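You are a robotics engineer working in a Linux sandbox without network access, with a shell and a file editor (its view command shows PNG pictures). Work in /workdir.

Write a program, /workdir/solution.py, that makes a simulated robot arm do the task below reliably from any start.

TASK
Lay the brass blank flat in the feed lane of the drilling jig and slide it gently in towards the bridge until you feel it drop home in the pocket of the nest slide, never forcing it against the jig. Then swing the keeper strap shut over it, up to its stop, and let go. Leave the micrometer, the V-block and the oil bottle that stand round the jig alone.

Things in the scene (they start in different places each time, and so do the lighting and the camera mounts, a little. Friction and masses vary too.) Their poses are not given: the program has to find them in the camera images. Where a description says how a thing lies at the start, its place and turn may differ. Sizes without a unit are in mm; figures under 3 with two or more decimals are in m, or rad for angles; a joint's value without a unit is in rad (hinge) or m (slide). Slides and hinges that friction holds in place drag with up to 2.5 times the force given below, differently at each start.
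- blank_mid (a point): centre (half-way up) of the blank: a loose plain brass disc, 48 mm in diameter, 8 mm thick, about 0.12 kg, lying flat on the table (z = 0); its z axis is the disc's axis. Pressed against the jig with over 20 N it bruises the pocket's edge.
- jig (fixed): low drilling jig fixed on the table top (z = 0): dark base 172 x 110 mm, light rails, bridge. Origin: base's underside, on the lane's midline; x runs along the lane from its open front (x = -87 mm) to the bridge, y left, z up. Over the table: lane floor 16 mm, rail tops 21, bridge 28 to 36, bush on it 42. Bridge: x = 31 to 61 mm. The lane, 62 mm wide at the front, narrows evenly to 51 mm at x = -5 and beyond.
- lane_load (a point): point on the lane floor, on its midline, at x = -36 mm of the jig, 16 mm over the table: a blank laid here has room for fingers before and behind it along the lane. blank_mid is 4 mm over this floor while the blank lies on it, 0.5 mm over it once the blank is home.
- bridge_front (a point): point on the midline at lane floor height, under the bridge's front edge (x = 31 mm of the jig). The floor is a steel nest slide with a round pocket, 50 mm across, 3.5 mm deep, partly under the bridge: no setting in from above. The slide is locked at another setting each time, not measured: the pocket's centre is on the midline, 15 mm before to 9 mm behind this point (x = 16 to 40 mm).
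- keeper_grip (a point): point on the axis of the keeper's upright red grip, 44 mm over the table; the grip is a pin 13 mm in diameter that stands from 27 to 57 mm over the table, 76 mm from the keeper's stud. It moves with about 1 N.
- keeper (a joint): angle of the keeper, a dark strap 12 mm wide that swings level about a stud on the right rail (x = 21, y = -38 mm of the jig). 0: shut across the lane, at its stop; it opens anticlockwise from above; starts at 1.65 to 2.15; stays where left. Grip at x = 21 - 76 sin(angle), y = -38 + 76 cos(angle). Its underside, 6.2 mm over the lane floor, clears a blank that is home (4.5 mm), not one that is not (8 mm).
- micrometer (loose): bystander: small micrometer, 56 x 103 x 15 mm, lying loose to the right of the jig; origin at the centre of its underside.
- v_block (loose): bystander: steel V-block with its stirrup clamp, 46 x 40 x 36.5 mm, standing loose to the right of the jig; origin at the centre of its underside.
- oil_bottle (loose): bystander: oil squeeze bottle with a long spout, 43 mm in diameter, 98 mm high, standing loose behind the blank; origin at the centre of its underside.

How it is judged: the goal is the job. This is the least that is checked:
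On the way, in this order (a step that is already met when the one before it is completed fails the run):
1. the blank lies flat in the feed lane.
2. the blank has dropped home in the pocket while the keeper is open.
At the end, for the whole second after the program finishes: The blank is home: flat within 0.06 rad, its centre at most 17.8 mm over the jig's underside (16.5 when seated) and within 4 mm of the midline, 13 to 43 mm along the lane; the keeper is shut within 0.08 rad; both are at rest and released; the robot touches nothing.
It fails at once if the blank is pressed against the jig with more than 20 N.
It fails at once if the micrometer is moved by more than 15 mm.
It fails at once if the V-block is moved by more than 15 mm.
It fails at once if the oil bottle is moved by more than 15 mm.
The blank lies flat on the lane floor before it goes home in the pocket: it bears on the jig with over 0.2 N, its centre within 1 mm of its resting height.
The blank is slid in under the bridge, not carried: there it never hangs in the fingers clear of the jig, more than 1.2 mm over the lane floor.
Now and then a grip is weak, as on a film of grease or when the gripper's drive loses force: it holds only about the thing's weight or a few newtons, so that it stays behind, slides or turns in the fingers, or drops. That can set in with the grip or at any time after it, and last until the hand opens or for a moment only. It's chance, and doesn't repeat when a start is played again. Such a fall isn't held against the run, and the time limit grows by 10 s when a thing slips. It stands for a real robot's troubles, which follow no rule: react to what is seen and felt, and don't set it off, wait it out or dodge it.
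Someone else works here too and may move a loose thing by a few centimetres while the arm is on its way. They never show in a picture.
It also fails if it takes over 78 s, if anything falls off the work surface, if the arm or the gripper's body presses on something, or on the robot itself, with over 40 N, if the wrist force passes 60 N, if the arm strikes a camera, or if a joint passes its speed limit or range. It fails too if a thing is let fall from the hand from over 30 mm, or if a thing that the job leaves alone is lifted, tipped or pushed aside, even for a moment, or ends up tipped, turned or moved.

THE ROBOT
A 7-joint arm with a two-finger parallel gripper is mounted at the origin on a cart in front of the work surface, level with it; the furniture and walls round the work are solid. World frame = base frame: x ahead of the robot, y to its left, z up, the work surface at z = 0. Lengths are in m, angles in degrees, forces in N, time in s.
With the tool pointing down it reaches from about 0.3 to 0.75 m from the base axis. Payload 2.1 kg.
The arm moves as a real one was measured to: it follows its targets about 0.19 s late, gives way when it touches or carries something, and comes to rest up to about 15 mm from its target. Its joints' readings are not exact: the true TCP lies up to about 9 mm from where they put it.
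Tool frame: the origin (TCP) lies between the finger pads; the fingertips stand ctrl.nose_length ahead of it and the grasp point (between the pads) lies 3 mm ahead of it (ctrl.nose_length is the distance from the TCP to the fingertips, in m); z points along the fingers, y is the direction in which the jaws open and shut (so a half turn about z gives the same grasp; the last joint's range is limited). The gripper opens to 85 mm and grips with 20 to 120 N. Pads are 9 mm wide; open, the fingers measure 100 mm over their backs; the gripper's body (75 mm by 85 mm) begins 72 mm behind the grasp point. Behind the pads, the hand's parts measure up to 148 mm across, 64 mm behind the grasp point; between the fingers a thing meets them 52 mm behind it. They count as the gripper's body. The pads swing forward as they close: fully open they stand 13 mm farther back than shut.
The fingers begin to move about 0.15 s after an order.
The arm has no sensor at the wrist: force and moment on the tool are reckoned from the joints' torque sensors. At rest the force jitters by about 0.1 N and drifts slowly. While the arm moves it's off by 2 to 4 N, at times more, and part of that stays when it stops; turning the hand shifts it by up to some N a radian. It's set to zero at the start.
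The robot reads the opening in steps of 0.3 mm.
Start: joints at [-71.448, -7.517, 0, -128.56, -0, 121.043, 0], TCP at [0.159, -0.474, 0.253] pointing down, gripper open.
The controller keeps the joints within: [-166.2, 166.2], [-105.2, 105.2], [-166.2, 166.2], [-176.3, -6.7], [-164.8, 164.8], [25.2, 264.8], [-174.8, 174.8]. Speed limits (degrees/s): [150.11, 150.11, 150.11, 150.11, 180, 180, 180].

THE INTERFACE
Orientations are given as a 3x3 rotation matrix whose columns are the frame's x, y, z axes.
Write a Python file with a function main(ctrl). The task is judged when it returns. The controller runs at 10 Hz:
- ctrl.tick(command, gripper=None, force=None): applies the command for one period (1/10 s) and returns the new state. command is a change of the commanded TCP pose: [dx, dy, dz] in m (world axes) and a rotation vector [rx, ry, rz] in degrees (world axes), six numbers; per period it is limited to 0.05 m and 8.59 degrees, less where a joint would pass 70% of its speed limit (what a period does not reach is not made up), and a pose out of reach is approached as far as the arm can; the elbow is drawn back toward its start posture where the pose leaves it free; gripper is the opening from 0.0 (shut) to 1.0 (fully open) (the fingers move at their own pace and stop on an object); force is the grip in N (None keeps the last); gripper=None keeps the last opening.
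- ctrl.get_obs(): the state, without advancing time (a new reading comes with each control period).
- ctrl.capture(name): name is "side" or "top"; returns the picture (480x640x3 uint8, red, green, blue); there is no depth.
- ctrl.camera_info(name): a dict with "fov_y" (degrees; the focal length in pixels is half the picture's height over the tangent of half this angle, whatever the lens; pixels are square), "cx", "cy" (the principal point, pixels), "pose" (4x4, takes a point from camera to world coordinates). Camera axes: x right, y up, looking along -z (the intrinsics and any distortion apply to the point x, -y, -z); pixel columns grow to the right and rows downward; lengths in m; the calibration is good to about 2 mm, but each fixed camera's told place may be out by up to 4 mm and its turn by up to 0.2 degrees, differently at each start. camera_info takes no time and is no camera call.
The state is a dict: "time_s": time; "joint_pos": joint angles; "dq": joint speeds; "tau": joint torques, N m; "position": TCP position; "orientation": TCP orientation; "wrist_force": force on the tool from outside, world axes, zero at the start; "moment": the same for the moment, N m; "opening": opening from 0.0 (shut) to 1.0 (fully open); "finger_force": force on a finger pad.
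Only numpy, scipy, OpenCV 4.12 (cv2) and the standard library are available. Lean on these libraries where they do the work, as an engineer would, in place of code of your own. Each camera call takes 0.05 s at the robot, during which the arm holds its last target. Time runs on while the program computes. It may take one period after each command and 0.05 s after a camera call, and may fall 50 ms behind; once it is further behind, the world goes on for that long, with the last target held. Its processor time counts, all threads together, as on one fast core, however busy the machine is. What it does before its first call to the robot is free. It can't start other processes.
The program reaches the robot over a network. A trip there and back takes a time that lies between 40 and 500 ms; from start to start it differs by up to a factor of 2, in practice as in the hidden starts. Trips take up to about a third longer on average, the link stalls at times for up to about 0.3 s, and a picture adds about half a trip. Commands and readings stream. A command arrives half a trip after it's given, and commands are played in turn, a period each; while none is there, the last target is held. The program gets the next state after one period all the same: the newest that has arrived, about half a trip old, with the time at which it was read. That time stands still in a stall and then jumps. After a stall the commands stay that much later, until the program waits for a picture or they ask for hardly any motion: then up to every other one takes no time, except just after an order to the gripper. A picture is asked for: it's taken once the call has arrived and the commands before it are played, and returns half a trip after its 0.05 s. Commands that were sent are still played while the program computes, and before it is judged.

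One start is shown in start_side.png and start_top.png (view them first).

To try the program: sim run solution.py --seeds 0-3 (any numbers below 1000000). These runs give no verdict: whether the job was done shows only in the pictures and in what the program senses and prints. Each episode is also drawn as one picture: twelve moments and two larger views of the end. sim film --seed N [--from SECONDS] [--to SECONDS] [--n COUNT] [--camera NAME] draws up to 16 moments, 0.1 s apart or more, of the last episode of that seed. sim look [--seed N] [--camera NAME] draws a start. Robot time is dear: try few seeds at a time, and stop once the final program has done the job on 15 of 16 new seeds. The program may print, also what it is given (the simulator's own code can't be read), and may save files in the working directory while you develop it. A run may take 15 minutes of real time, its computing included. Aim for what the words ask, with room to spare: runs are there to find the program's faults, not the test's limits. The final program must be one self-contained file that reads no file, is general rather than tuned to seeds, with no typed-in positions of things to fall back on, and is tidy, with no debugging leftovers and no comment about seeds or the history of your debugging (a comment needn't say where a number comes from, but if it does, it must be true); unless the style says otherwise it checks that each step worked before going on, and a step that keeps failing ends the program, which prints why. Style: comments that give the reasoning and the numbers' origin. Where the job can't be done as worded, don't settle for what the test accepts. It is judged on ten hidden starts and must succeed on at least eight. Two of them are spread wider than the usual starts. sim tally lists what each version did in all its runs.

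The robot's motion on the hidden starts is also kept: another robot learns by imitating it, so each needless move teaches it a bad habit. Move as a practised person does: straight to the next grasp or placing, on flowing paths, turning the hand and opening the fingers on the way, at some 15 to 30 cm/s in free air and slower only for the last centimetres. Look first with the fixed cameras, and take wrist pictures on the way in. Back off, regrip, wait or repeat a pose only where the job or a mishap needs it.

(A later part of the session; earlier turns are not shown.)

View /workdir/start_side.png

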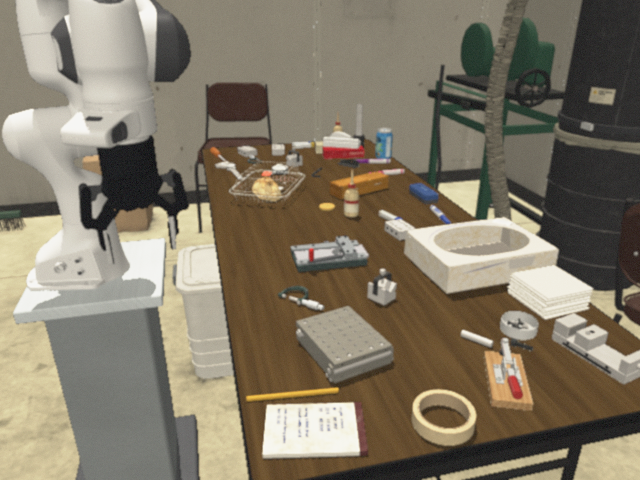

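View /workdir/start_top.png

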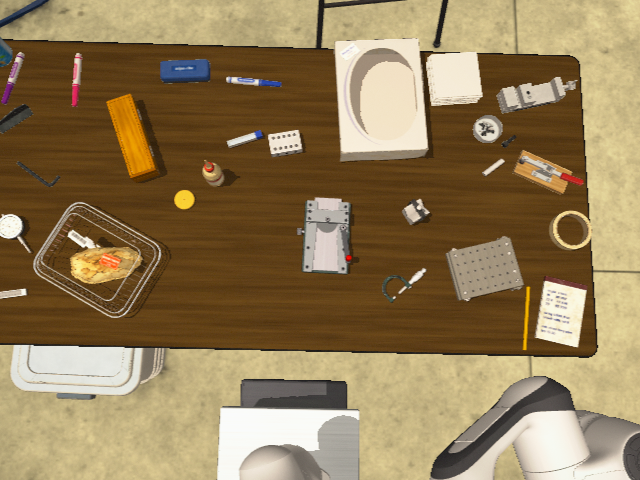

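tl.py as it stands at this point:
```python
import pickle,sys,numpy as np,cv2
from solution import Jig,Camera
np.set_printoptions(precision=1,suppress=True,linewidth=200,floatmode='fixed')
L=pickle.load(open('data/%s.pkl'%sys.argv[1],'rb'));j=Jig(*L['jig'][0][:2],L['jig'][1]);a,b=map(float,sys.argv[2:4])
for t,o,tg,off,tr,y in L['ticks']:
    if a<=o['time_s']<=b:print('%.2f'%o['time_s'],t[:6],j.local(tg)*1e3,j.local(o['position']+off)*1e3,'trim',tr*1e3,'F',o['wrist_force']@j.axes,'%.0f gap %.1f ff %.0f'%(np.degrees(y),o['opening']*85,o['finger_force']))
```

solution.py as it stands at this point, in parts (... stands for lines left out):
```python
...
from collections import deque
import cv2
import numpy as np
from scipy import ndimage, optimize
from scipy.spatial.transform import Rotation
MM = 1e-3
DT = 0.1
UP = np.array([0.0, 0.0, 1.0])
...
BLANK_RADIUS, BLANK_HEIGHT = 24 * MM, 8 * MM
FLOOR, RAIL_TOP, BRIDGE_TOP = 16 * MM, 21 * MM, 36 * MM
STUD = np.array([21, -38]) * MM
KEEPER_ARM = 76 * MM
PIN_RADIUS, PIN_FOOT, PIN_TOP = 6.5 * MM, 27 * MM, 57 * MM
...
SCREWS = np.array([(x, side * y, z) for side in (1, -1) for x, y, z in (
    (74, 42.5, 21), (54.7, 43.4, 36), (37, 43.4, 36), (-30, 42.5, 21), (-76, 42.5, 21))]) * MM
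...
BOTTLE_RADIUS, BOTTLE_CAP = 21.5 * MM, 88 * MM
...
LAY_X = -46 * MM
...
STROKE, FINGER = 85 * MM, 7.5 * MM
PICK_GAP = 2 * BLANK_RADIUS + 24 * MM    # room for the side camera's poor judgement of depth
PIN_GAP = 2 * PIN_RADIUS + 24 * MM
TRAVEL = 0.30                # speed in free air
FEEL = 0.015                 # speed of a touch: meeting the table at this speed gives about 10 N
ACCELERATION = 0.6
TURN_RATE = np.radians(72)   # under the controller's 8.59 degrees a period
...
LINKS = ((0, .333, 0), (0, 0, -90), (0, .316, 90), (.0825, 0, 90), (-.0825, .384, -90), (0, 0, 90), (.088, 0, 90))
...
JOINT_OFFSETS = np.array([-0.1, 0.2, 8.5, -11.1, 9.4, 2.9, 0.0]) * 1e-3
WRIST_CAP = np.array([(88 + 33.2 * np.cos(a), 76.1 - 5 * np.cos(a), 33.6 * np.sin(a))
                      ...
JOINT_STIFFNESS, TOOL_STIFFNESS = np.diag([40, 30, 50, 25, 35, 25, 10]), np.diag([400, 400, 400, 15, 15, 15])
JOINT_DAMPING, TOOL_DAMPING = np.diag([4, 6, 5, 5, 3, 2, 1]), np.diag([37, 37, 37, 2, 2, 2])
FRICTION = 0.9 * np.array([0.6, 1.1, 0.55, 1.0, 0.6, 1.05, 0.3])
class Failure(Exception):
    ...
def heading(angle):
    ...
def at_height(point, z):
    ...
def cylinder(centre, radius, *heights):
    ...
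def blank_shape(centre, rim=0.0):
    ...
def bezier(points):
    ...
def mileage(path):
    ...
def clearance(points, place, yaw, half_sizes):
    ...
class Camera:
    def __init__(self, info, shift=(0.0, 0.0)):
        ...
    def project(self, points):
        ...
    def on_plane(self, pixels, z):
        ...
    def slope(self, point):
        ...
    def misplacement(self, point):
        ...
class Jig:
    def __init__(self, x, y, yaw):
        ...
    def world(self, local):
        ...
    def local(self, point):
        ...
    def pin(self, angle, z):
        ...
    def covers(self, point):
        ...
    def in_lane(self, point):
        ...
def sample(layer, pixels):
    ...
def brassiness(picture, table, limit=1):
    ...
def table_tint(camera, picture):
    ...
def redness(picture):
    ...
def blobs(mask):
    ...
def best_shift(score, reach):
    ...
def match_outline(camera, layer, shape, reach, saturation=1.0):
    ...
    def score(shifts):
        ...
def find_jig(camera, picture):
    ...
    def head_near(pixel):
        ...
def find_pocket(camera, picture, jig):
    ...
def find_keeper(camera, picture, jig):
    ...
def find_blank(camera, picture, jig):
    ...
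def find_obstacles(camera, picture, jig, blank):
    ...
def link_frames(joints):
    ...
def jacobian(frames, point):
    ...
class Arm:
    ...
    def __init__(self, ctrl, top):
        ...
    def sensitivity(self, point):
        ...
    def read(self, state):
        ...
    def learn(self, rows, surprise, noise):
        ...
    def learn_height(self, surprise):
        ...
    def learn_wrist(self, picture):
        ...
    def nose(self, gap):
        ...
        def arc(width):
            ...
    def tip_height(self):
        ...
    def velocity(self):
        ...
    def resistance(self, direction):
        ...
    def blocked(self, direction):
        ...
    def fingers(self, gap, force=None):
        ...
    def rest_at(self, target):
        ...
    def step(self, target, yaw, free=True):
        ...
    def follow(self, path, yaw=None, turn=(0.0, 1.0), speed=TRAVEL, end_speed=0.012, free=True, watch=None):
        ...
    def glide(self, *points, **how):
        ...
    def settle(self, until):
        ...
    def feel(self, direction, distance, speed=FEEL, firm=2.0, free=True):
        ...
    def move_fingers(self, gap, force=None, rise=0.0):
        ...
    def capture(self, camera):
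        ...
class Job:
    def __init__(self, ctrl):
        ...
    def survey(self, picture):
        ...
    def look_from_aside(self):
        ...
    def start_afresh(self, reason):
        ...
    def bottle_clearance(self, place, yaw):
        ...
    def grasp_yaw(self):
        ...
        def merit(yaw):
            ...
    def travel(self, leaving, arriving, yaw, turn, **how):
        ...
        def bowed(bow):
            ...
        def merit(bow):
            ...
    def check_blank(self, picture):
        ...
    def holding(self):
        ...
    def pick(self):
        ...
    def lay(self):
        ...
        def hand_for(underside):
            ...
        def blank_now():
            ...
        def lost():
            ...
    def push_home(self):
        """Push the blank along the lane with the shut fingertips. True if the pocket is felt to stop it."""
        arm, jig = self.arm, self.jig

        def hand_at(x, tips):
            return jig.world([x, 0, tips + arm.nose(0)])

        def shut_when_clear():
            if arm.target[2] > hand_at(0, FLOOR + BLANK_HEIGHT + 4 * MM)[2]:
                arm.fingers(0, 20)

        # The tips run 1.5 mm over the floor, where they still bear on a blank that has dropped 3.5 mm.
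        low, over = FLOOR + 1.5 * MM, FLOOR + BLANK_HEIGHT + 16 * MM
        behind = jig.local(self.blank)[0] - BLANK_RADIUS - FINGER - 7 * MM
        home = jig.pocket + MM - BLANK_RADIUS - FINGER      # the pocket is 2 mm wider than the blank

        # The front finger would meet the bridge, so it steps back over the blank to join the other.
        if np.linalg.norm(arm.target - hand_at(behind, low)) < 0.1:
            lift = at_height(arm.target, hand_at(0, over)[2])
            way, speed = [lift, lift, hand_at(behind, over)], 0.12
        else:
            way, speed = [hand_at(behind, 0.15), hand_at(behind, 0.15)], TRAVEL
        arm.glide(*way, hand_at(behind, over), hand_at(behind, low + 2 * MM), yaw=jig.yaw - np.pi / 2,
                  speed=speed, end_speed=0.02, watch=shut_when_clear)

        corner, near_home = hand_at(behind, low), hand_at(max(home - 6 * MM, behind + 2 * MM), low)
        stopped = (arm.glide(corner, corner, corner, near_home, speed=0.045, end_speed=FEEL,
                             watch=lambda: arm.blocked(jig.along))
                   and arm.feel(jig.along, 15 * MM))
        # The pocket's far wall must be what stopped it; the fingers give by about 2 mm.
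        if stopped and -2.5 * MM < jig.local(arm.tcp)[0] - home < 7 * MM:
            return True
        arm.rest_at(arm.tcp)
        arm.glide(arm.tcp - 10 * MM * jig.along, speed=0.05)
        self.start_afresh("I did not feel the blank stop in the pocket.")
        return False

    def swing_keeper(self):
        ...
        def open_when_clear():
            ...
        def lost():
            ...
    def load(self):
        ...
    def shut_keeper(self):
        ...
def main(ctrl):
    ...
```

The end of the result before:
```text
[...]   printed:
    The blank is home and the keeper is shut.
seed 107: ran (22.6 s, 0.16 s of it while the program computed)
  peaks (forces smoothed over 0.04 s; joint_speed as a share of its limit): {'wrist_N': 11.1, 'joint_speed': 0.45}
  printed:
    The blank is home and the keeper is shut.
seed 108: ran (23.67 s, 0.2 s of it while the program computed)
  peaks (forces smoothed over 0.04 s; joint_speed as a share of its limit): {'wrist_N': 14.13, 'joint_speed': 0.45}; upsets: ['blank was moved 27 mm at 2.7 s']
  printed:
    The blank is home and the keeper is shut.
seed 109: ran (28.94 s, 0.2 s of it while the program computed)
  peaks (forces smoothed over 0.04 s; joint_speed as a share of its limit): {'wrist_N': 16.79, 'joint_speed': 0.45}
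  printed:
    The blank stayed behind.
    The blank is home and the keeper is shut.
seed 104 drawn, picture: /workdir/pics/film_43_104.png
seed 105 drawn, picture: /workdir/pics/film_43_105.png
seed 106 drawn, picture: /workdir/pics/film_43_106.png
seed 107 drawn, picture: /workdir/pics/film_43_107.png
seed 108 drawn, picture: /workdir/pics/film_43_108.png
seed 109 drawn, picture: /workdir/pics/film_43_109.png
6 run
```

```bash
cd /workdir && sim film --seed 105 --from 10 --to 31 --n 16 --camera top; sim film --seed 109 --from 4 --to 14 --n 16 --camera side
```

```text
picture: /workdir/pics/part_1_105.png
picture: /workdir/pics/part_2_109.png
```

View /workdir/pics/part_1_105.png

View /workdir/pics/part_2_109.png

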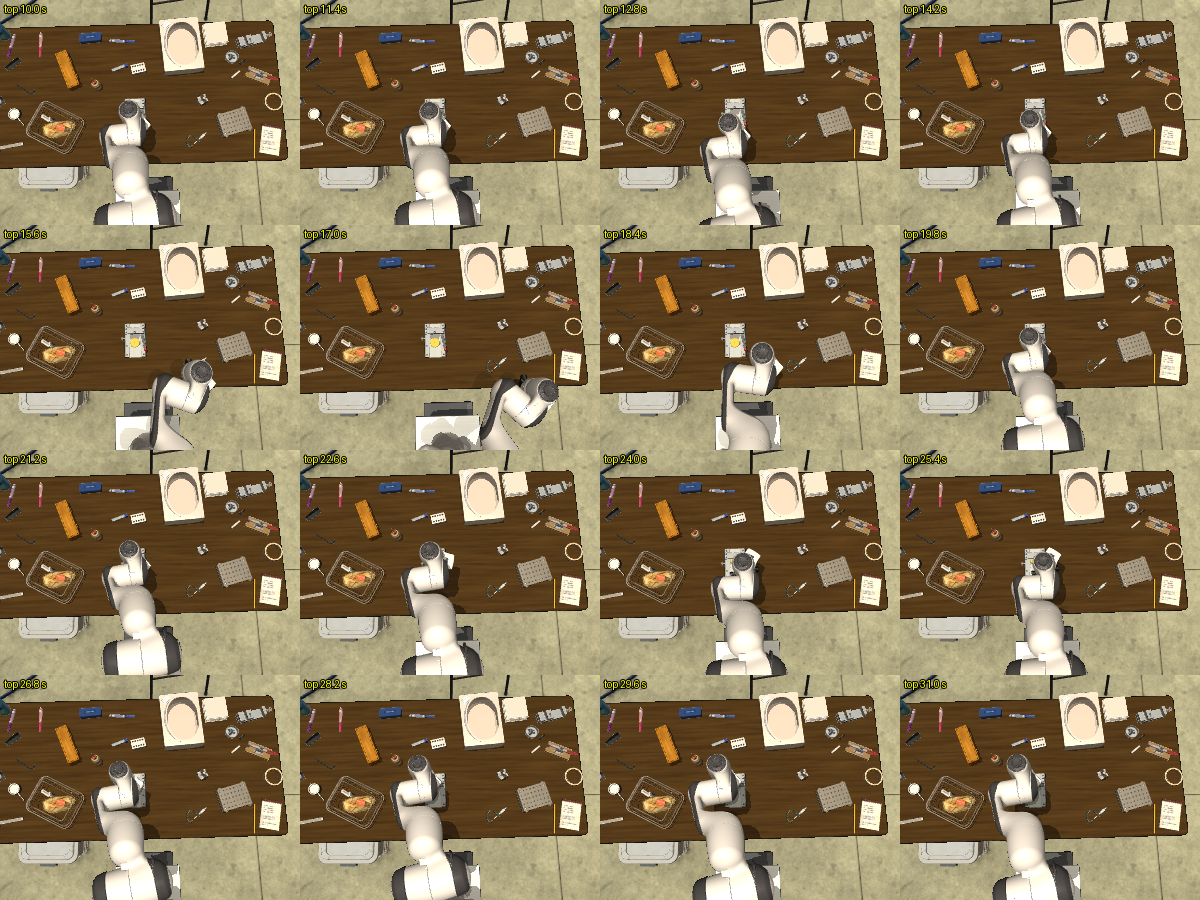

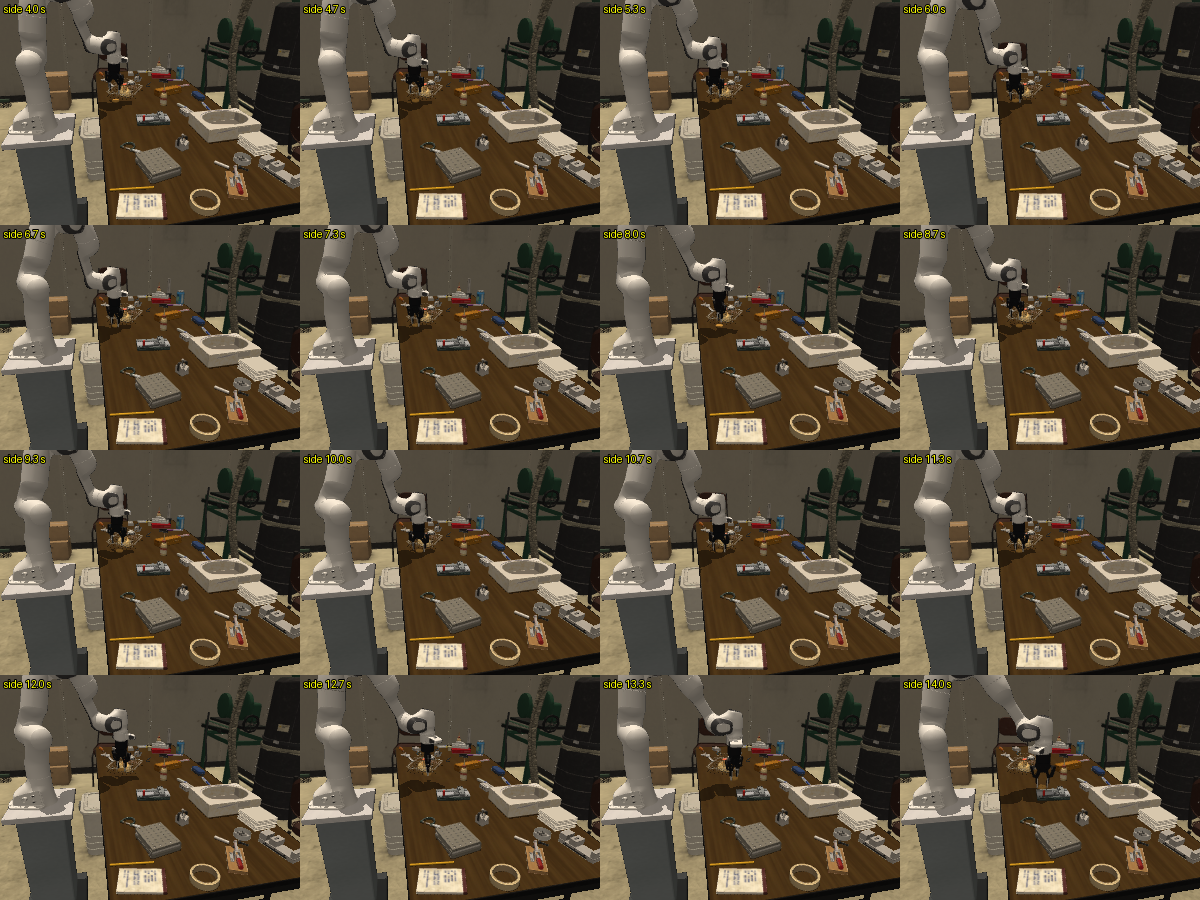

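```bash
cd /workdir && . mk.sh; mk 0 0; sim run dev.py --seeds 105,109
```

```text
seed 105: ran (25.75 s, 0.23 s of it while the program computed)
  peaks (forces smoothed over 0.04 s; joint_speed as a share of its limit): {'wrist_N': 14.58, 'joint_speed': 0.45}; upsets: ['blank was moved 29 mm at 3.3 s']
  printed:
      4.5 check_blank True blank [534.3 213.2   4. ]
      4.9 learn None surprise [-2.5, -1.9] offset [-3.4  8.9 -3.4]
      6.7 learn None surprise 0.28 offset [-3.6  9.  -3.1]
      7.4 pick True gap 44.6 tips -0.0 held [-2.2  0.  15.7] yaw -11
     11.0 learn None surprise 0.06 offset [-2.4  8.6 -3.4]
     11.5 lay True blank [-48.2   0.5  19.9]
     15.7 push_home True tcp [-2.9 -0.3 39.3] tips 1.1 past 2.1
     24.4 swing_keeper True angle -0.006
    The blank is home and the keeper is shut.
    data/r44941.pkl
seed 109: ran (24.74 s, 0.23 s of it while the program computed)
  peaks (forces smoothed over 0.04 s; joint_speed as a share of its limit): {'wrist_N': 16.82, 'joint_speed': 0.45}
  printed:
      4.5 check_blank True blank [392.2 298.7   4. ]
      4.8 learn None surprise [3.7, 0.95] offset [-9.3 -4.8 -3.5]
      6.3 learn None surprise 0.61 offset [-9.3 -5.  -2.7]
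      6.9 pick True gap 44.6 tips 0.8 held [-0.7  0.  16.5] yaw 40
     11.3 learn None surprise 0.62 offset [-6.6 -0.6 -3.3]
     11.8 lay True blank [-44.3   0.9  19.5]
     16.0 push_home True tcp [ 2.8  1.3 39.2] tips 1.0 past 3.0
     23.4 swing_keeper True angle -0.002
    The blank is home and the keeper is shut.
    data/r79019.pkl
seed 105 drawn, picture: /workdir/pics/film_45_105.png
seed 109 drawn, picture: /workdir/pics/film_45_109.png
2 run
```

```bash
cd /workdir && python3 tl.py r44941 11.3 24.5; python3 tl.py r79019 5 7.5
```

```bash
cd /workdir && sim film --seed 105 --from 11 --to 16 --n 4 --camera side >/dev/null; ls -lt data | head -20
```

```text
11.47 move_f [-48.0  -1.5  35.6] [-48.1  -1.7  35.5] trim [2.9 1.5 2.7] F [ 0.5 -0.2  0.9] -90 gap 57.7 ff 0
11.57 push_h [-48.1  -1.5  41.6] [-48.1  -1.6  35.5] trim [2.9 1.5 2.7] F [ 1.2 -0.1  1.7] -90 gap 58.0 ff 0
11.67 push_h [-50.3  -1.4  53.3] [-48.1  -1.5  35.5] trim [2.9 1.5 2.7] F [ 1.1 -0.5  1.4] -90 gap 58.0 ff 0
11.77 push_h [-60.0  -1.0  59.7] [-48.1  -1.4  35.5] trim [2.8 1.5 2.7] F [ 1.1 -0.4  1.0] -90 gap 58.0 ff 0
11.87 push_h [-71.9  -0.6  60.4] [-48.1  -1.1  35.5] trim [2.8 1.4 2.7] F [ 1.1 -0.1  0.3] -90 gap 58.0 ff 0
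11.97 push_h [-81.3  -0.2  58.0] [-48.2  -0.9  35.5] trim [2.7 1.4 2.7] F [ 1.2  0.5 -0.1] -90 gap 58.0 ff 0
12.07 push_h [-85.7  -0.0  52.6] [-47.5  -0.9  36.8] trim [2.7 1.4 2.7] F [ 0.8  0.8 -1.1] -90 gap 58.0 ff 0
12.18 push_h [-86.6  -0.0  47.6] [-46.7  -0.9  41.9] trim [2.7 1.4 2.8] F [ 1.5 -0.4 -1.6] -90 gap 58.0 ff 0
12.28 push_h [-86.7  -0.0  43.9] [-48.9  -0.3  50.2] trim [2.6 1.4 2.9] F [ 2.0 -0.9  0.1] -90 gap 49.6 ff 0
12.37 push_h [-86.7  -0.0  41.5] [-54.2   0.4  57.7] trim [2.5 1.3 2.9] F [ 3.5  1.2 -1.1] -90 gap 35.9 ff 0
12.47 push_h [-83.4  -0.0  39.7] [-65.2   1.0  61.6] trim [2.5 1.3 3.0] F [ 2.1 -1.1 -0.0] -90 gap 21.1 ff 0
12.56 push_h [-78.9  -0.0  39.6] [-75.8   1.4  60.8] trim [2.3 1.3 2.9] F [ 1.4 -1.3  0.5] -90 gap 7.4 ff 0
12.67 push_h [-74.4  -0.0  39.5] [-84.4   1.8  56.3] trim [2.2 1.2 2.7] F [ 3.3 -0.5 -0.3] -90 gap 0.0 ff 0
12.77 push_h [-69.9  -0.0  39.5] [-89.0   1.8  52.4] trim [2.0 1.1 2.5] F [ 2.0 -0.4  0.3] -90 gap 0.0 ff 0
12.87 push_h [-65.4  -0.0  39.5] [-90.9   1.6  49.8] trim [2.2 0.9 2.3] F [ 2.2 -0.4  0.3] -90 gap 0.0 ff 0
12.97 push_h [-60.9  -0.0  39.5] [-90.8   0.6  46.2] trim [2.4 0.8 2.0] F [ 0.7 -0.5  0.7] -90 gap 0.0 ff 0
13.07 push_h [-56.4  -0.0  39.5] [-89.5  -0.9  41.9] trim [2.6 0.7 1.8] F [-0.2 -0.1 -0.6] -90 gap 0.0 ff 0
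13.18 push_h [-51.9  -0.0  39.5] [-83.8  -1.9  39.5] trim [2.8 0.8 1.6] F [-1.4  0.8 -0.5] -90 gap 0.0 ff 0
13.28 push_h [-47.4  -0.0  39.5] [-75.6  -2.1  38.4] trim [3.1 0.9 1.6] F [ 0.0 -0.8  1.1] -90 gap 0.0 ff 0
13.37 push_h [-42.9   0.0  39.5] [-69.2  -1.9  37.6] trim [3.3 1.1 1.7] F [-0.2 -0.4  0.4] -90 gap -0.0 ff 0
13.47 push_h [-38.4  -0.0  39.5] [-65.9  -1.7  37.6] trim [3.5 1.2 1.8] F [-1.0 -0.8 -1.0] -90 gap -0.0 ff 0
13.57 push_h [-33.9   0.0  39.5] [-60.5  -1.3  39.2] trim [3.7 1.3 2.0] F [ 0.5  0.5 -0.3] -90 gap -0.0 ff 0
13.67 push_h [-29.4  -0.0  39.5] [-55.2  -1.2  39.6] trim [3.9 1.4 2.0] F [ 0.0 -1.8  0.6] -90 gap -0.0 ff 0
13.77 push_h [-24.9  -0.0  39.5] [-50.1  -1.3  39.4] trim [4.1 1.5 2.0] F [-0.8  0.5  0.1] -90 gap -0.0 ff 0
13.88 push_h [-20.4   0.0  39.5] [-45.0  -1.4  39.0] trim [4.3 1.6 2.0] F [-1.5  0.9  0.6] -90 gap -0.0 ff 0
13.97 push_h [-16.3  -0.0  39.5] [-40.4  -1.4  38.9] trim [4.5 1.7 2.1] F [0.1 0.1 0.2] -90 gap -0.0 ff 0
14.07 push_h [-13.3   0.0  39.5] [-36.1  -1.4  38.9] trim [4.6 1.8 2.1] F [-0.9 -0.9  1.0] -90 gap -0.0 ff 0
14.18 push_h [-11.2   0.0  39.5] [-31.1  -1.3  39.0] trim [4.8 1.9 2.2] F [0.3 0.3 0.4] -90 gap -0.0 ff 0
14.27 push_h [-11.0   0.0  39.5] [-26.8  -1.2  38.9] trim [4.9 2.0 2.2] F [-1.7  0.4 -0.1] -90 gap -0.0 ff 0
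14.37 feel [-9.5 -0.0 39.5] [-22.2  -1.2  39.0] trim [5.0 2.1 2.3] F [-0.9  0.1 -0.4] -90 gap -0.0 ff 0
14.47 feel [-8.0 -0.0 39.5] [-17.6  -1.2  39.0] trim [5.2 2.2 2.3] F [ 0.5 -0.3 -0.0] -90 gap -0.0 ff 0
14.57 feel [-6.5 -0.0 39.5] [-13.4  -1.2  39.1] trim [5.3 2.2 2.4] F [-0.3 -0.8 -0.6] -90 gap -0.0 ff 0
14.66 feel [-5.0 -0.0 39.5] [-10.2  -1.1  39.3] trim [5.3 2.4 2.4] F [-1.1 -0.5 -0.1] -90 gap -0.0 ff 0
14.77 feel [-3.5 -0.0 39.5] [-7.5 -1.0 39.3] trim [5.3 2.5 2.4] F [-1.7 -0.3 -0.3] -90 gap 0.0 ff 0
14.87 feel [-2.0 -0.0 39.5] [-6.1 -0.7 39.3] trim [5.2 2.6 2.5] F [-2.1 -0.5 -0.7] -90 gap -0.0 ff 0
14.97 feel [-0.5 -0.0 39.5] [-5.0 -0.5 39.2] trim [5.2 2.7 2.5] F [-1.0 -0.4  0.2] -90 gap -0.0 ff 0
15.07 feel [ 1.0 -0.0 39.5] [-3.9 -0.4 39.3] trim [5.2 2.8 2.5] F [-0.9  0.2 -1.1] -90 gap -0.0 ff 1
15.17 feel [ 2.5 -0.0 39.5] [-3.7 -0.4 39.2] trim [5.2 2.8 2.6] F [-1.2 -0.1 -0.1] -90 gap -0.0 ff 1
15.27 feel [ 4.0 -0.0 39.5] [-3.5 -0.4 39.3] trim [5.2 2.8 2.6] F [-1.5  0.5 -0.2] -90 gap -0.0 ff 1
15.38 feel [ 5.5 -0.0 39.5] [-3.4 -0.4 39.2] trim [5.2 2.8 2.6] F [-2.3  0.1  0.3] -90 gap -0.0 ff 1
15.47 feel [ 7.0 -0.0 39.5] [-3.2 -0.4 39.3] trim [5.2 2.8 2.6] F [-2.4  0.0  0.7] -90 gap -0.0 ff 2
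15.57 feel [ 8.5 -0.0 39.5] [-3.1 -0.3 39.3] trim [5.2 2.8 2.6] F [-2.8 -0.5  0.7] -90 gap -0.0 ff 2
15.67 feel [10.0 -0.0 39.5] [-2.9 -0.4 39.3] trim [5.2 2.8 2.6] F [-3.6 -0.2  1.3] -90 gap -0.0 ff 2
15.77 swing_ [-8.1 -0.4 41.6] [-2.7 -0.4 39.3] trim [5.1 2.8 2.6] F [-4.5 -0.4  1.4] -90 gap -0.0 ff 2
15.87 swing_ [-10.5  -0.7  49.7] [-2.6 -0.4 39.3] trim [5.1 2.8 2.6] F [-5.7 -0.8  1.7] -85 gap -0.0 ff 3
15.97 swing_ [-12.0  -1.7  58.0] [-2.4 -0.4 39.3] trim [5.1 2.8 2.6] F [-6.3 -0.4  2.3] -78 gap -0.0 ff 3
16.07 swing_ [-13.7  -3.3  66.1] [-2.3 -0.4 39.3] trim [5.0 2.8 2.6] F [-6.1 -1.1  2.6] -71 gap -0.0 ff 3
16.17 swing_ [-15.8  -5.8  73.9] [-2.3 -0.4 39.2] trim [5.0 2.7 2.6] F [-6.4 -1.4  3.2] -64 gap -0.0 ff 3
16.27 swing_ [-18.6  -9.2  81.2] [-3.3 -0.4 39.3] trim [4.9 2.7 2.6] F [ 0.1 -1.7  0.9] -56 gap -0.0 ff 0
16.37 swing_ [-22.1 -13.5  87.6] [-6.8  0.5 41.6] trim [4.7 2.7 2.7] F [ 0.1 -0.6 -0.5] -49 gap 0.0 ff 0
16.47 swing_ [-26.2 -18.6  93.0] [-7.9  2.1 48.0] trim [4.6 2.6 2.8] F [ 0.5 -0.2 -0.6] -42 gap 0.0 ff 0
16.57 swing_ [-30.7 -24.4  97.3] [-7.3  2.6 56.7] trim [4.4 2.5 2.9] F [ 1.4  0.1 -0.6] -35 gap 0.0 ff 0
16.67 swing_ [-35.5 -30.5 100.6] [-7.8  1.2 65.8] trim [4.2 2.3 3.0] F [ 0.5  0.9 -1.2] -28 gap 0.0 ff 0
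16.77 swing_ [-40.5 -36.9 102.9] [-9.7 -2.0 75.2] trim [4.0 2.2 3.1] F [ 0.8 -0.0  0.3] -20 gap 8.4 ff 0
16.88 swing_ [-45.7 -43.6 103.8] [-12.2  -5.8  83.1] trim [3.8 2.0 3.2] F [-1.3  0.5 -1.1] -13 gap 23.1 ff 0
16.97 swing_ [-50.6 -49.9 101.5] [-15.3  -9.9  89.4] trim [3.7 1.9 3.4] F [0.0 0.6 0.6] -6 gap 36.2 ff 0
17.07 swing_ [-52.9 -52.8  94.1] [-19.6 -15.5  95.7] trim [3.5 1.7 3.5] F [ 0.5  0.0 -0.1] 1 gap 36.9 ff 0
17.17 swing_ [-53.3 -53.3  85.6] [-23.8 -21.1  99.9] trim [3.4 1.6 3.5] F [ 0.8  0.0 -0.1] 8 gap 36.9 ff 0
17.27 swing_ [-53.4 -53.4  78.5] [-29.2 -28.6 103.6] trim [3.3 1.5 3.6] F [-1.6 -0.2 -0.4] 12 gap 36.9 ff 0
17.38 swing_ [-53.4 -53.4  73.3] [-34.5 -36.2 105.7] trim [3.2 1.4 3.5] F [-1.4  0.1  0.0] 12 gap 36.9 ff 0
17.47 swing_ [-53.4 -53.4  69.6] [-40.3 -42.9 105.9] trim [3.0 1.3 3.5] F [-2.6 -0.5  0.3] 12 gap 36.9 ff 0
17.57 swing_ [-53.4 -53.4  66.9] [-45.9 -49.1 103.2] trim [2.9 1.1 3.3] F [-2.4 -0.9  0.6] 12 gap 36.9 ff 0
17.67 swing_ [-53.4 -53.4  65.0] [-50.3 -53.0  98.1] trim [2.8 1.0 3.2] F [-1.8  0.0  0.8] 12 gap 36.9 ff 0
17.77 swing_ [-53.4 -53.4  64.2] [-53.5 -54.9  92.6] trim [2.7 1.0 3.1] F [-3.6 -1.0  3.2] 12 gap 36.9 ff 0
17.84 settle [-53.4 -53.4  64.2] [-54.6 -55.0  87.6] trim [2.7 1.1 3.0] F [-2.3 -1.6  2.2] 12 gap 36.9 ff 0
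17.98 settle [-53.4 -53.4  64.2] [-54.7 -54.6  76.8] trim [2.8 1.2 2.7] F [-2.3 -2.0 -0.1] 12 gap 36.9 ff 0
18.07 settle [-53.4 -53.4  64.2] [-55.1 -54.3  70.4] trim [2.9 1.3 2.5] F [-2.6 -1.6 -0.4] 12 gap 36.9 ff 0
18.17 settle [-53.4 -53.4  64.2] [-55.4 -54.1  65.7] trim [3.1 1.4 2.1] F [-4.4 -3.1  0.4] 12 gap 36.9 ff 0
18.27 move_f [-53.4 -53.4  64.2] [-55.5 -54.0  63.3] trim [3.1 1.4 2.1] F [-3.6 -2.6  0.6] 12 gap 36.9 ff 0
18.37 move_f [-53.4 -53.4  64.2] [-55.3 -53.6  62.7] trim [3.1 1.4 2.1] F [-3.3 -2.7  0.9] 12 gap 36.9 ff 0
18.47 move_f [-53.4 -53.4  64.2] [-55.2 -53.0  62.7] trim [3.1 1.4 2.1] F [-3.7 -2.9  1.1] 12 gap 36.9 ff 0
18.57 move_f [-53.4 -53.4  64.2] [-54.4 -52.5  63.0] trim [3.1 1.4 2.1] F [-3.4 -2.8  0.3] 12 gap 36.9 ff 0
18.68 move_f [-53.4 -53.4  64.2] [-52.6 -52.4  63.3] trim [3.1 1.4 2.1] F [-2.3 -2.1  1.2] 12 gap 36.9 ff 0
18.77 move_f [-53.4 -53.4  64.2] [-51.1 -52.3  63.3] trim [3.1 1.4 2.1] F [-2.7 -2.2  1.2] 12 gap 28.5 ff 0
18.87 move_f [-53.4 -53.4  64.2] [-50.5 -52.3  63.5] trim [3.1 1.4 2.1] F [-2.9 -1.3  0.5] 12 gap 15.1 ff 0
18.98 move_f [-53.4 -53.4  64.2] [-50.4 -52.4  63.7] trim [3.1 1.4 2.1] F [-2.9 -0.8  0.0] 12 gap 11.4 ff 23
19.07 move_f [-53.4 -53.4  64.2] [-50.4 -52.4  63.7] trim [3.1 1.4 2.1] F [-2.7 -0.5 -2.3] 12 gap 11.4 ff 23
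19.17 swing_ [-54.4 -47.5  63.7] [-50.4 -52.4  63.7] trim [3.1 1.4 2.1] F [-2.6 -0.7 -2.3] 7 gap 11.4 ff 23
19.27 swing_ [-55.0 -38.1  63.7] [-50.5 -52.4  63.7] trim [3.1 1.4 2.1] F [-1.9 -0.5 -1.9] -0 gap 11.4 ff 23
19.38 swing_ [-54.4 -28.7  63.7] [-50.5 -52.4  63.7] trim [3.1 1.4 2.1] F [-1.8 -0.4 -1.3] -7 gap 11.4 ff 23
19.48 swing_ [-52.7 -19.4  63.7] [-50.5 -52.4  63.7] trim [3.1 1.4 2.1] F [-2.3 -0.7 -0.2] -14 gap 11.4 ff 23
19.57 swing_ [-49.8 -10.4  63.7] [-50.6 -52.4  63.7] trim [3.1 1.4 2.1] F [-3.0 -0.7  0.4] -22 gap 11.4 ff 23
19.68 swing_ [-45.8  -1.9  63.7] [-50.7 -52.1  63.6] trim [3.1 1.4 2.1] F [-4.1 -2.7 -0.7] -29 gap 11.4 ff 23
19.77 swing_ [-40.8   6.1  63.7] [-51.2 -48.6  63.7] trim [3.1 1.4 2.1] F [-2.5 -1.2  0.4] -36 gap 11.4 ff 23
19.87 swing_ [-34.9  13.5  63.7] [-51.7 -39.7  63.7] trim [3.1 1.4 2.1] F [-3.2 -2.3  0.2] -43 gap 11.4 ff 23
19.98 swing_ [-28.1  20.0  63.7] [-51.0 -28.8  63.7] trim [3.1 1.4 2.1] F [-2.3 -1.9 -0.2] -50 gap 11.4 ff 23
20.07 swing_ [-20.5  25.6  63.7] [-49.4 -20.9  63.7] trim [3.1 1.4 2.1] F [-2.7 -1.6  0.7] -58 gap 11.4 ff 23
20.17 swing_ [-12.3  30.3  63.7] [-46.7 -12.6  63.7] trim [3.1 1.4 2.1] F [-2.4 -2.6  0.1] -65 gap 11.4 ff 23
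20.27 swing_ [-3.6 33.9 63.7] [-42.9  -4.3  63.7] trim [3.1 1.4 2.1] F [-2.8 -2.5 -1.0] -72 gap 11.4 ff 23
20.37 swing_ [ 4.1 36.1 63.7] [-38.1   3.4  63.7] trim [3.1 1.4 2.1] F [-2.3 -0.7  0.4] -78 gap 11.4 ff 23
20.47 swing_ [ 9.8 37.2 63.7] [-32.5  10.6  63.7] trim [3.1 1.4 2.1] F [-2.0 -1.2 -0.5] -83 gap 11.4 ff 23
20.57 swing_ [14.0 37.7 63.7] [-25.2  17.6  63.7] trim [3.1 1.4 2.1] F [-1.9 -1.7 -0.4] -86 gap 11.4 ff 23
20.67 swing_ [17.0 37.9 63.7] [-18.3  22.6  63.8] trim [3.1 1.4 2.1] F [-2.0 -1.3 -0.7] -88 gap 11.4 ff 23
20.77 swing_ [19.2 38.0 63.7] [-10.2  27.3  63.8] trim [3.1 1.4 2.1] F [-0.5 -0.9  0.2] -90 gap 11.4 ff 23
20.87 swing_ [19.5 38.0 63.7] [-1.9 30.7 63.8] trim [3.1 1.4 2.1] F [-0.7 -1.5 -0.1] -90 gap 11.4 ff 23
20.97 feel [21.0 38.0 63.7] [ 5.5 32.8 63.8] trim [3.1 1.4 2.1] F [-0.9 -1.9  0.1] -90 gap 11.4 ff 23
21.07 feel [22.5 38.0 63.7] [11.5 33.9 63.7] trim [3.1 1.4 2.1] F [-1.5 -1.5 -0.1] -90 gap 11.4 ff 23
21.16 feel [24.0 38.0 63.7] [15.7 34.4 63.7] trim [3.1 1.4 2.1] F [-0.6 -3.3  0.1] -90 gap 11.4 ff 23
21.27 feel [25.5 38.0 63.7] [19.3 34.6 63.8] trim [3.1 1.4 2.1] F [ 0.1 -2.7  0.5] -90 gap 11.4 ff 23
21.38 feel [27.0 38.0 63.7] [21.3 34.8 63.7] trim [3.1 1.4 2.1] F [ 0.3 -2.2 -0.0] -90 gap 11.4 ff 23
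21.48 feel [28.5 38.0 63.7] [22.0 34.7 63.7] trim [3.1 1.4 2.1] F [-1.2 -1.4  1.8] -90 gap 11.4 ff 23
21.56 feel [30.0 38.0 63.7] [22.1 34.8 63.7] trim [3.1 1.4 2.1] F [-1.7 -1.7  2.4] -90 gap 11.4 ff 23
21.68 feel [31.5 38.0 63.7] [22.1 34.8 63.7] trim [3.1 1.4 2.1] F [-2.2 -2.2  2.0] -90 gap 11.4 ff 24
21.77 feel [33.0 38.0 63.7] [22.3 34.8 63.7] trim [3.1 1.4 2.1] F [-2.7 -2.2  2.2] -90 gap 11.4 ff 24
21.87 feel [34.5 38.0 63.7] [22.4 34.9 63.8] trim [3.1 1.4 2.1] F [-3.1 -2.4  2.6] -90 gap 11.4 ff 24
21.98 feel [36.0 38.0 63.7] [22.4 34.9 63.7] trim [3.1 1.4 2.1] F [-3.8 -2.7  2.7] -90 gap 11.4 ff 24
22.07 feel [37.5 38.0 63.7] [22.5 34.9 63.7] trim [3.1 1.4 2.1] F [-4.1 -2.6  2.7] -90 gap 11.4 ff 24
22.18 feel [39.0 38.0 63.7] [22.6 34.9 63.7] trim [3.1 1.4 2.1] F [-4.5 -2.1  3.4] -90 gap 11.4 ff 24
22.27 feel [40.5 38.0 63.7] [22.7 34.9 63.7] trim [3.1 1.4 2.1] F [-4.9 -1.8  3.5] -90 gap 11.4 ff 25
22.37 move_f [22.7 34.9 63.7] [22.8 34.8 63.7] trim [3.1 1.4 2.1] F [-5.5 -1.4  3.7] -90 gap 11.4 ff 25
22.48 move_f [22.7 34.9 63.7] [22.9 34.8 63.7] trim [3.1 1.4 2.1] F [-6.4 -1.3  3.7] -90 gap 11.4 ff 25
22.57 move_f [22.7 34.9 63.7] [23.0 34.9 63.7] trim [3.1 1.4 2.1] F [-7.1 -0.7  3.6] -90 gap 11.4 ff 25
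22.67 move_f [22.7 34.9 63.7] [23.1 34.8 63.7] trim [3.1 1.4 2.1] F [-8.0 -0.4  4.0] -90 gap 11.4 ff 26
22.67 move_f [22.7 34.9 63.7] [23.1 34.9 63.7] trim [3.1 1.4 2.1] F [-8.0 -0.4  4.0] -90 gap 11.4 ff 26
22.87 move_f [22.7 34.9 63.7] [23.3 34.7 63.0] trim [3.1 1.4 2.1] F [-0.3  0.6  0.6] -90 gap 18.4 ff 0
22.98 move_f [22.7 34.9 63.7] [25.2 34.9 61.6] trim [3.1 1.4 2.1] F [-0.5 -0.7  1.0] -90 gap 26.8 ff 0
23.07 swing_ [22.7 34.9 69.7] [25.3 34.8 60.6] trim [2.8 1.4 2.4] F [ 0.1 -1.3  0.9] -90 gap 26.8 ff 0
23.17 swing_ [22.7 34.9 81.7] [25.2 35.0 60.1] trim [2.6 1.4 2.6] F [ 1.1 -0.6  0.6] -90 gap 26.8 ff 0
23.27 swing_ [22.7 34.9 90.5] [25.1 35.2 60.1] trim [2.5 1.4 2.7] F [1.0 0.2 0.5] -90 gap 26.8 ff 0
23.37 swing_ [22.7 34.9 96.8] [24.9 35.2 60.3] trim [2.5 1.4 2.7] F [1.3 0.0 1.0] -90 gap 26.8 ff 0
23.47 swing_ [ 22.7  34.9 101.4] [24.6 35.2 61.2] trim [2.4 1.4 2.8] F [ 0.8 -0.5  0.5] -90 gap 26.8 ff 0
23.56 swing_ [ 22.7  34.9 104.7] [24.6 35.3 63.3] trim [2.4 1.4 2.9] F [ 0.2 -1.7 -1.1] -90 gap 26.8 ff 0
23.67 swing_ [ 22.7  34.9 107.1] [25.7 35.5 69.1] trim [2.4 1.4 2.9] F [ 0.1 -1.7 -1.9] -90 gap 26.8 ff 0
23.77 swing_ [ 22.7  34.9 108.8] [26.2 35.9 78.6] trim [2.3 1.4 3.0] F [-0.2 -0.4 -0.5] -90 gap 26.8 ff 0
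23.87 swing_ [ 22.7  34.9 109.0] [26.1 36.0 87.8] trim [2.2 1.3 3.1] F [-0.4 -1.0 -0.6] -90 gap 26.8 ff 0
5.08 pick [-201.2  318.1   41.2] [-200.8  311.6   66.5] trim [0.6 0.8 1.0] F [ 0.5 -2.4  0.7] 40 gap 72.1 ff 0
5.18 pick [-201.2  318.1   33.6] [-200.8  312.3   63.0] trim [0.6 0.8 1.0] F [ 1.2 -2.0  1.0] 40 gap 72.1 ff 0
5.28 pick [-201.2  318.2   28.1] [-201.0  314.2   55.7] trim [0.6 0.8 1.1] F [ 0.9 -1.6  0.8] 40 gap 72.1 ff 0
5.38 pick [-201.2  318.2   24.1] [-201.8  315.5   45.6] trim [0.6 0.9 1.1] F [ 1.1 -2.8  1.2] 40 gap 72.1 ff 0
5.47 pick [-201.2  318.2   21.3] [-202.8  315.9   36.3] trim [0.6 1.0 1.1] F [-0.4 -2.3 -0.8] 40 gap 72.1 ff 0
5.58 pick [-201.2  318.2   19.2] [-203.3  315.9   27.5] trim [0.6 1.0 1.1] F [ 1.6 -1.0  0.4] 40 gap 72.1 ff 0
5.68 feel [-201.2  318.2   17.7] [-203.2  316.0   22.0] trim [0.7 1.1 1.1] F [ 1.5 -1.2  0.0] 40 gap 72.1 ff 0
5.78 feel [-201.2  318.2   16.2] [-202.9  316.1   18.6] trim [0.8 1.1 1.1] F [ 1.0 -2.1 -0.2] 40 gap 72.1 ff 0
5.88 feel [-201.2  318.2   14.7] [-202.5  316.2   16.7] trim [0.9 1.3 1.1] F [ 1.3 -2.3  0.1] 40 gap 72.1 ff 0
5.98 feel [-201.2  318.2   13.2] [-202.1  316.2   15.4] trim [1.1 1.4 1.1] F [ 1.2 -1.9  1.5] 40 gap 72.1 ff 0
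6.08 feel [-201.2  318.2   11.7] [-201.8  316.2   14.4] trim [1.2 1.7 1.1] F [ 0.4 -2.0  0.4] 40 gap 72.1 ff 0
6.18 feel [-201.2  318.2   10.2] [-201.2  315.9   13.2] trim [1.3 1.9 1.1] F [ 0.1 -2.3  0.0] 40 gap 72.1 ff 0
6.28 feel [-201.2  318.2    8.7] [-200.9  316.0   12.6] trim [1.3 2.2 1.1] F [-2.4 -6.9  8.0] 40 gap 72.1 ff 4
6.38 move_f [-200.6  316.1   16.0] [-200.6  316.1   13.1] trim [1.3 2.2 1.1] F [-3.6 -6.9 11.2] 40 gap 72.1 ff 6
6.48 move_f [-200.6  316.1   18.9] [-200.6  316.2   13.3] trim [1.3 2.2 1.1] F [-3.7 -7.1 10.1] 40 gap 72.1 ff 6
6.58 move_f [-200.6  316.1   18.9] [-201.7  317.3   14.5] trim [1.3 2.2 1.1] F [-10.2  -0.7  12.8] 40 gap 67.4 ff 6
6.68 move_f [-200.6  316.1   18.9] [-203.2  320.5   18.6] trim [1.3 2.2 1.1] F [ 0.3 -3.2  0.7] 40 gap 52.3 ff 0
6.78 move_f [-200.6  316.1   18.9] [-201.4  319.9   20.7] trim [1.3 2.2 1.1] F [ 0.7 -3.0 -1.0] 40 gap 44.6 ff 44
6.88 move_f [-200.6  316.1   18.9] [-199.5  317.3   20.5] trim [1.3 2.2 1.1] F [ 0.6 -2.1 -0.2] 40 gap 44.6 ff 44
6.98 lay [-200.6  316.0   24.9] [-198.9  315.5   19.9] trim [1.2 2.1 0.9] F [ 0.7 -1.2  2.9] 40 gap 44.6 ff 44
7.08 lay [-200.4  315.6   36.9] [-198.8  315.5   20.0] trim [1.1 2.1 0.8] F [ 1.1 -1.5  3.6] 40 gap 44.6 ff 44
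7.18 lay [-198.4  311.6   53.4] [-199.0  315.6   20.2] trim [1.0 2.1 0.8] F [ 1.3 -0.8 -0.6] 40 gap 44.6 ff 44
7.28 lay [-193.0  300.6   65.1] [-199.7  316.0   22.3] trim [1.0 2.1 0.8] F [ 1.5 -2.7 -2.0] 39 gap 44.6 ff 44
7.38 lay [-186.0  286.2   71.4] [-199.1  315.4   29.6] trim [1.0 2.0 0.8] F [-0.2 -1.4 -1.7] 31 gap 44.6 ff 44
7.48 lay [-178.6  271.1   75.0] [-196.5  312.4   42.4] trim [0.9 2.0 0.8] F [ 0.4 -1.0 -1.9] 24 gap 44.6 ff 44
```

```text
total 191456
-rw-r--r-- 1 agent agent  4801019 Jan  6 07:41 r44941.pkl
-rw-r--r-- 1 agent agent  4797019 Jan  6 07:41 r79019.pkl
-rw-r--r-- 1 agent agent  5777111 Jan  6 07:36 r9618.pkl
-rw-r--r-- 1 agent agent  4793657 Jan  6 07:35 r60523.pkl
-rw-r--r-- 1 agent agent  5746835 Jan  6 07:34 r92326.pkl
-rw-r--r-- 1 agent agent  5752868 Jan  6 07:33 r8929.pkl
-rw-r--r-- 1 agent agent  6713543 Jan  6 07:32 r79377.pkl
-rw-r--r-- 1 agent agent  5740449 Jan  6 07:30 r21980.pkl
-rw-r--r-- 1 agent agent  5742947 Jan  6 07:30 r20679.pkl
-rw-r--r-- 1 agent agent  5745443 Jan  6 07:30 r75287.pkl
-rw-r--r-- 1 agent agent  5730337 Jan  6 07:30 r48613.pkl
-rw-r--r-- 1 agent agent    21563 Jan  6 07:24 ba.pkl
-rw-r--r-- 1 agent agent      272 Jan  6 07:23 dyn.npy
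-rw-r--r-- 1 agent agent  8520186 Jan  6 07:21 r12205.pkl
-rw-r--r-- 1 agent agent  8517663 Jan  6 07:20 r73454.pkl
-rw-r--r-- 1 agent agent 13215593 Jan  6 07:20 r38011.pkl
-rw-r--r-- 1 agent agent 10399062 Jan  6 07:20 r48853.pkl
-rw-r--r-- 1 agent agent  8514410 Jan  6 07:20 r11373.pkl
-rw-r--r-- 1 agent agent  8534333 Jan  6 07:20 r35497.pkl
```

```bash
cd /workdir && cat > st.py <<'E'
import pickle,sys,numpy as np,glob,os
from solution import Jig
np.set_printoptions(precision=1,suppress=True,linewidth=200)
for f in sorted(glob.glob('data/r*.pkl'),key=os.path.getmtime)[-int(sys.argv[1]):]:
    L=pickle.load(open(f,'rb'));j=Jig(*L['jig'][0][:2],L['jig'][1]);T=L['ticks']
    idx=[i for i,t in enumerate(T) if t[0]=='push_home']
    F=np.array([t[1]['wrist_force']@j.axes for t in T]);P=np.array([j.local(t[1]['position']+t[3]) for t in T])*1e3
    rise=[(-F[i,0]-np.median(-F[i-11:i-1,0]),P[i,0]) for i in idx]
    low=[i for i in idx if P[i,2]<45 and T[i][1]['opening']<.02]
    i0=min(low,key=lambda i:P[i,2])
    print(f,'max rise %.1f at x %.0f'%max(rise),'min tips %.1f at x %.0f'%(P[i0,2]-38,P[i0,0]),'Fz max %.1f'%F[low,2].max(),'ff max %.1f'%max(T[i][1]['finger_force'] for i in low),'tips@',np.array([P[min(low,key=lambda i:abs(P[i,0]-x)),2]-38 for x in(-80,-70,-60,-50,-40,-30)]))
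E
python3 st.py 11
```

```text
data/r48613.pkl max rise 1.6 at x -60 min tips 0.7 at x -80 Fz max 2.3 ff max 0.2 tips@ [0.7 1.6 1.7 1.7 1.7 1.7]
data/r75287.pkl max rise 2.4 at x -67 min tips 1.7 at x -82 Fz max 1.8 ff max 0.1 tips@ [1.7 2.1 2.1 2.1 2.1 2. ]
data/r20679.pkl max rise 1.8 at x -162 min tips 1.0 at x -86 Fz max 1.1 ff max 0.1 tips@ [1.1 1.4 1.4 1.4 1.4 1.4]
data/r21980.pkl max rise 2.0 at x -57 min tips 1.2 at x -81 Fz max 1.5 ff max 0.1 tips@ [1.2 1.5 1.5 1.5 1.5 1.5]
data/r79377.pkl max rise 2.3 at x -83 min tips -0.5 at x -83 Fz max 1.2 ff max 0.1 tips@ [0.5 2.1 1.9 2.  2.  2. ]
data/r8929.pkl max rise 2.8 at x -67 min tips -0.3 at x -78 Fz max 3.5 ff max 0.1 tips@ [-0.3  0.1  1.   1.2  1.3  1.4]
data/r92326.pkl max rise 2.1 at x -86 min tips 0.4 at x -80 Fz max -0.3 ff max 0.1 tips@ [0.4 1.2 1.6 1.6 1.6 1.6]
data/r60523.pkl max rise 2.1 at x -84 min tips 0.1 at x -74 Fz max 1.9 ff max 0.2 tips@ [1.4 0.2 2.8 2.  1.6 1.5]
data/r9618.pkl max rise 1.6 at x -59 min tips 0.6 at x -74 Fz max 2.5 ff max 0.2 tips@ [0.7 1.1 1.7 1.8 1.8 1.8]
data/r79019.pkl max rise 2.1 at x -80 min tips 0.0 at x -80 Fz max 3.1 ff max 0.2 tips@ [0.  2.3 2.8 1.6 1.6 1.7]
data/r44941.pkl max rise 3.4 at x -84 min tips -0.4 at x -66 Fz max 1.1 ff max 0.2 tips@ [ 1.5 -0.4  1.2  1.4  0.9  1. ]
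```

```bash
cd /workdir && python3 - <<'E'
s=open('solution.py').read()
a='''        # The tips run 1.5 mm over the floor, where they still bear on a blank that has dropped 3.5 mm.
        low, over = FLOOR + 1.5 * MM, FLOOR + BLANK_HEIGHT + 16 * MM
'''
b='''        # The tips end 1.5 mm over the floor, where they still bear on a blank that has dropped 3.5 mm. They set
        # out higher, at half the blank's height, because the arm dips 2 mm as it turns from descent to push.
        low, mid, over = FLOOR + 1.5 * MM, FLOOR + BLANK_HEIGHT / 2, FLOOR + BLANK_HEIGHT + 16 * MM
'''
assert a in s;s=s.replace(a,b)
a='hand_at(behind, low + 2 * MM), yaw';assert a in s;s=s.replace(a,'hand_at(behind, mid + 1.5 * MM), yaw')
a='corner, near_home = hand_at(behind, low), ';assert a in s;s=s.replace(a,'corner, near_home = hand_at(behind, mid), ')
open('solution.py','w').write(s)
E
. mk.sh; mk 0 1; sim run dev.py --seeds 105,40; python3 st.py 2
```

```text
seed 105: ran (28.13 s, 0.22 s of it while the program computed)
  peaks (forces smoothed over 0.04 s; joint_speed as a share of its limit): {'wrist_N': 14.56, 'joint_speed': 0.45}; upsets: ['blank was moved 29 mm at 3.2 s']
  printed:
      4.5 check_blank True blank [534.3 214.    4. ]
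      4.9 learn None surprise [-2.45, -1.85] offset [-3.5  8.8 -3.4]
      6.7 learn None surprise 0.28 offset [-3.7  8.9 -3.1]
      7.2 pick True gap 44.6 tips 0.8 held [-2.1  0.  16.4] yaw -11
     10.8 learn None surprise 0.82 offset [-2.3  8.5 -3.1]
     11.4 lay True blank [-48.2   1.   19.4]
     15.7 push_home True tcp [-2.9 -0.2 39.2] tips 1.0 past 2.1
     23.8 swing_keeper True angle -0.005
    The blank is home and the keeper is shut.
       FINAL pocket 25.5 keeper 0.005
    data/r44941.pkl
seed 40: ran (27.01 s, 0.23 s of it while the program computed)
  peaks (forces smoothed over 0.04 s; joint_speed as a share of its limit): {'wrist_N': 12.86, 'joint_speed': 0.46}
  printed:
      4.3 check_blank True blank [428.  220.6   4. ]
      4.6 learn None surprise [3.55, 2.25] offset [-11.1  -3.8  -3.6]
      6.2 learn None surprise 0.45 offset [-11.3  -3.9  -2.8]
      6.8 pick True gap 44.6 tips 0.5 held [-2.9  0.  16.2] yaw -8
     10.7 learn None surprise 0.61 offset [-9.1 -0.9 -3.3]
     11.1 lay True blank [-48.2   0.3  19.6]
     15.2 push_home True tcp [ 5.3  0.8 39.3] tips 1.2 past 3.8
     23.0 swing_keeper True angle 0.014
    The blank is home and the keeper is shut.
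       FINAL pocket 32.0 keeper -0.002
    data/r1515.pkl
seed 40 drawn, picture: /workdir/pics/film_47_40.png
seed 105 drawn, picture: /workdir/pics/film_47_105.png
2 run
data/r44941.pkl max rise 2.6 at x -70 min tips 1.5 at x -70 Fz max 1.6 ff max 0.6 tips@ [4.4 1.5 2.3 2.1 2.1 2.1]
data/r1515.pkl max rise 2.0 at x -46 min tips 2.3 at x -11 Fz max 2.2 ff max 0.2 tips@ [2.7 3.5 3.6 3.6 3.6 3.2]
```

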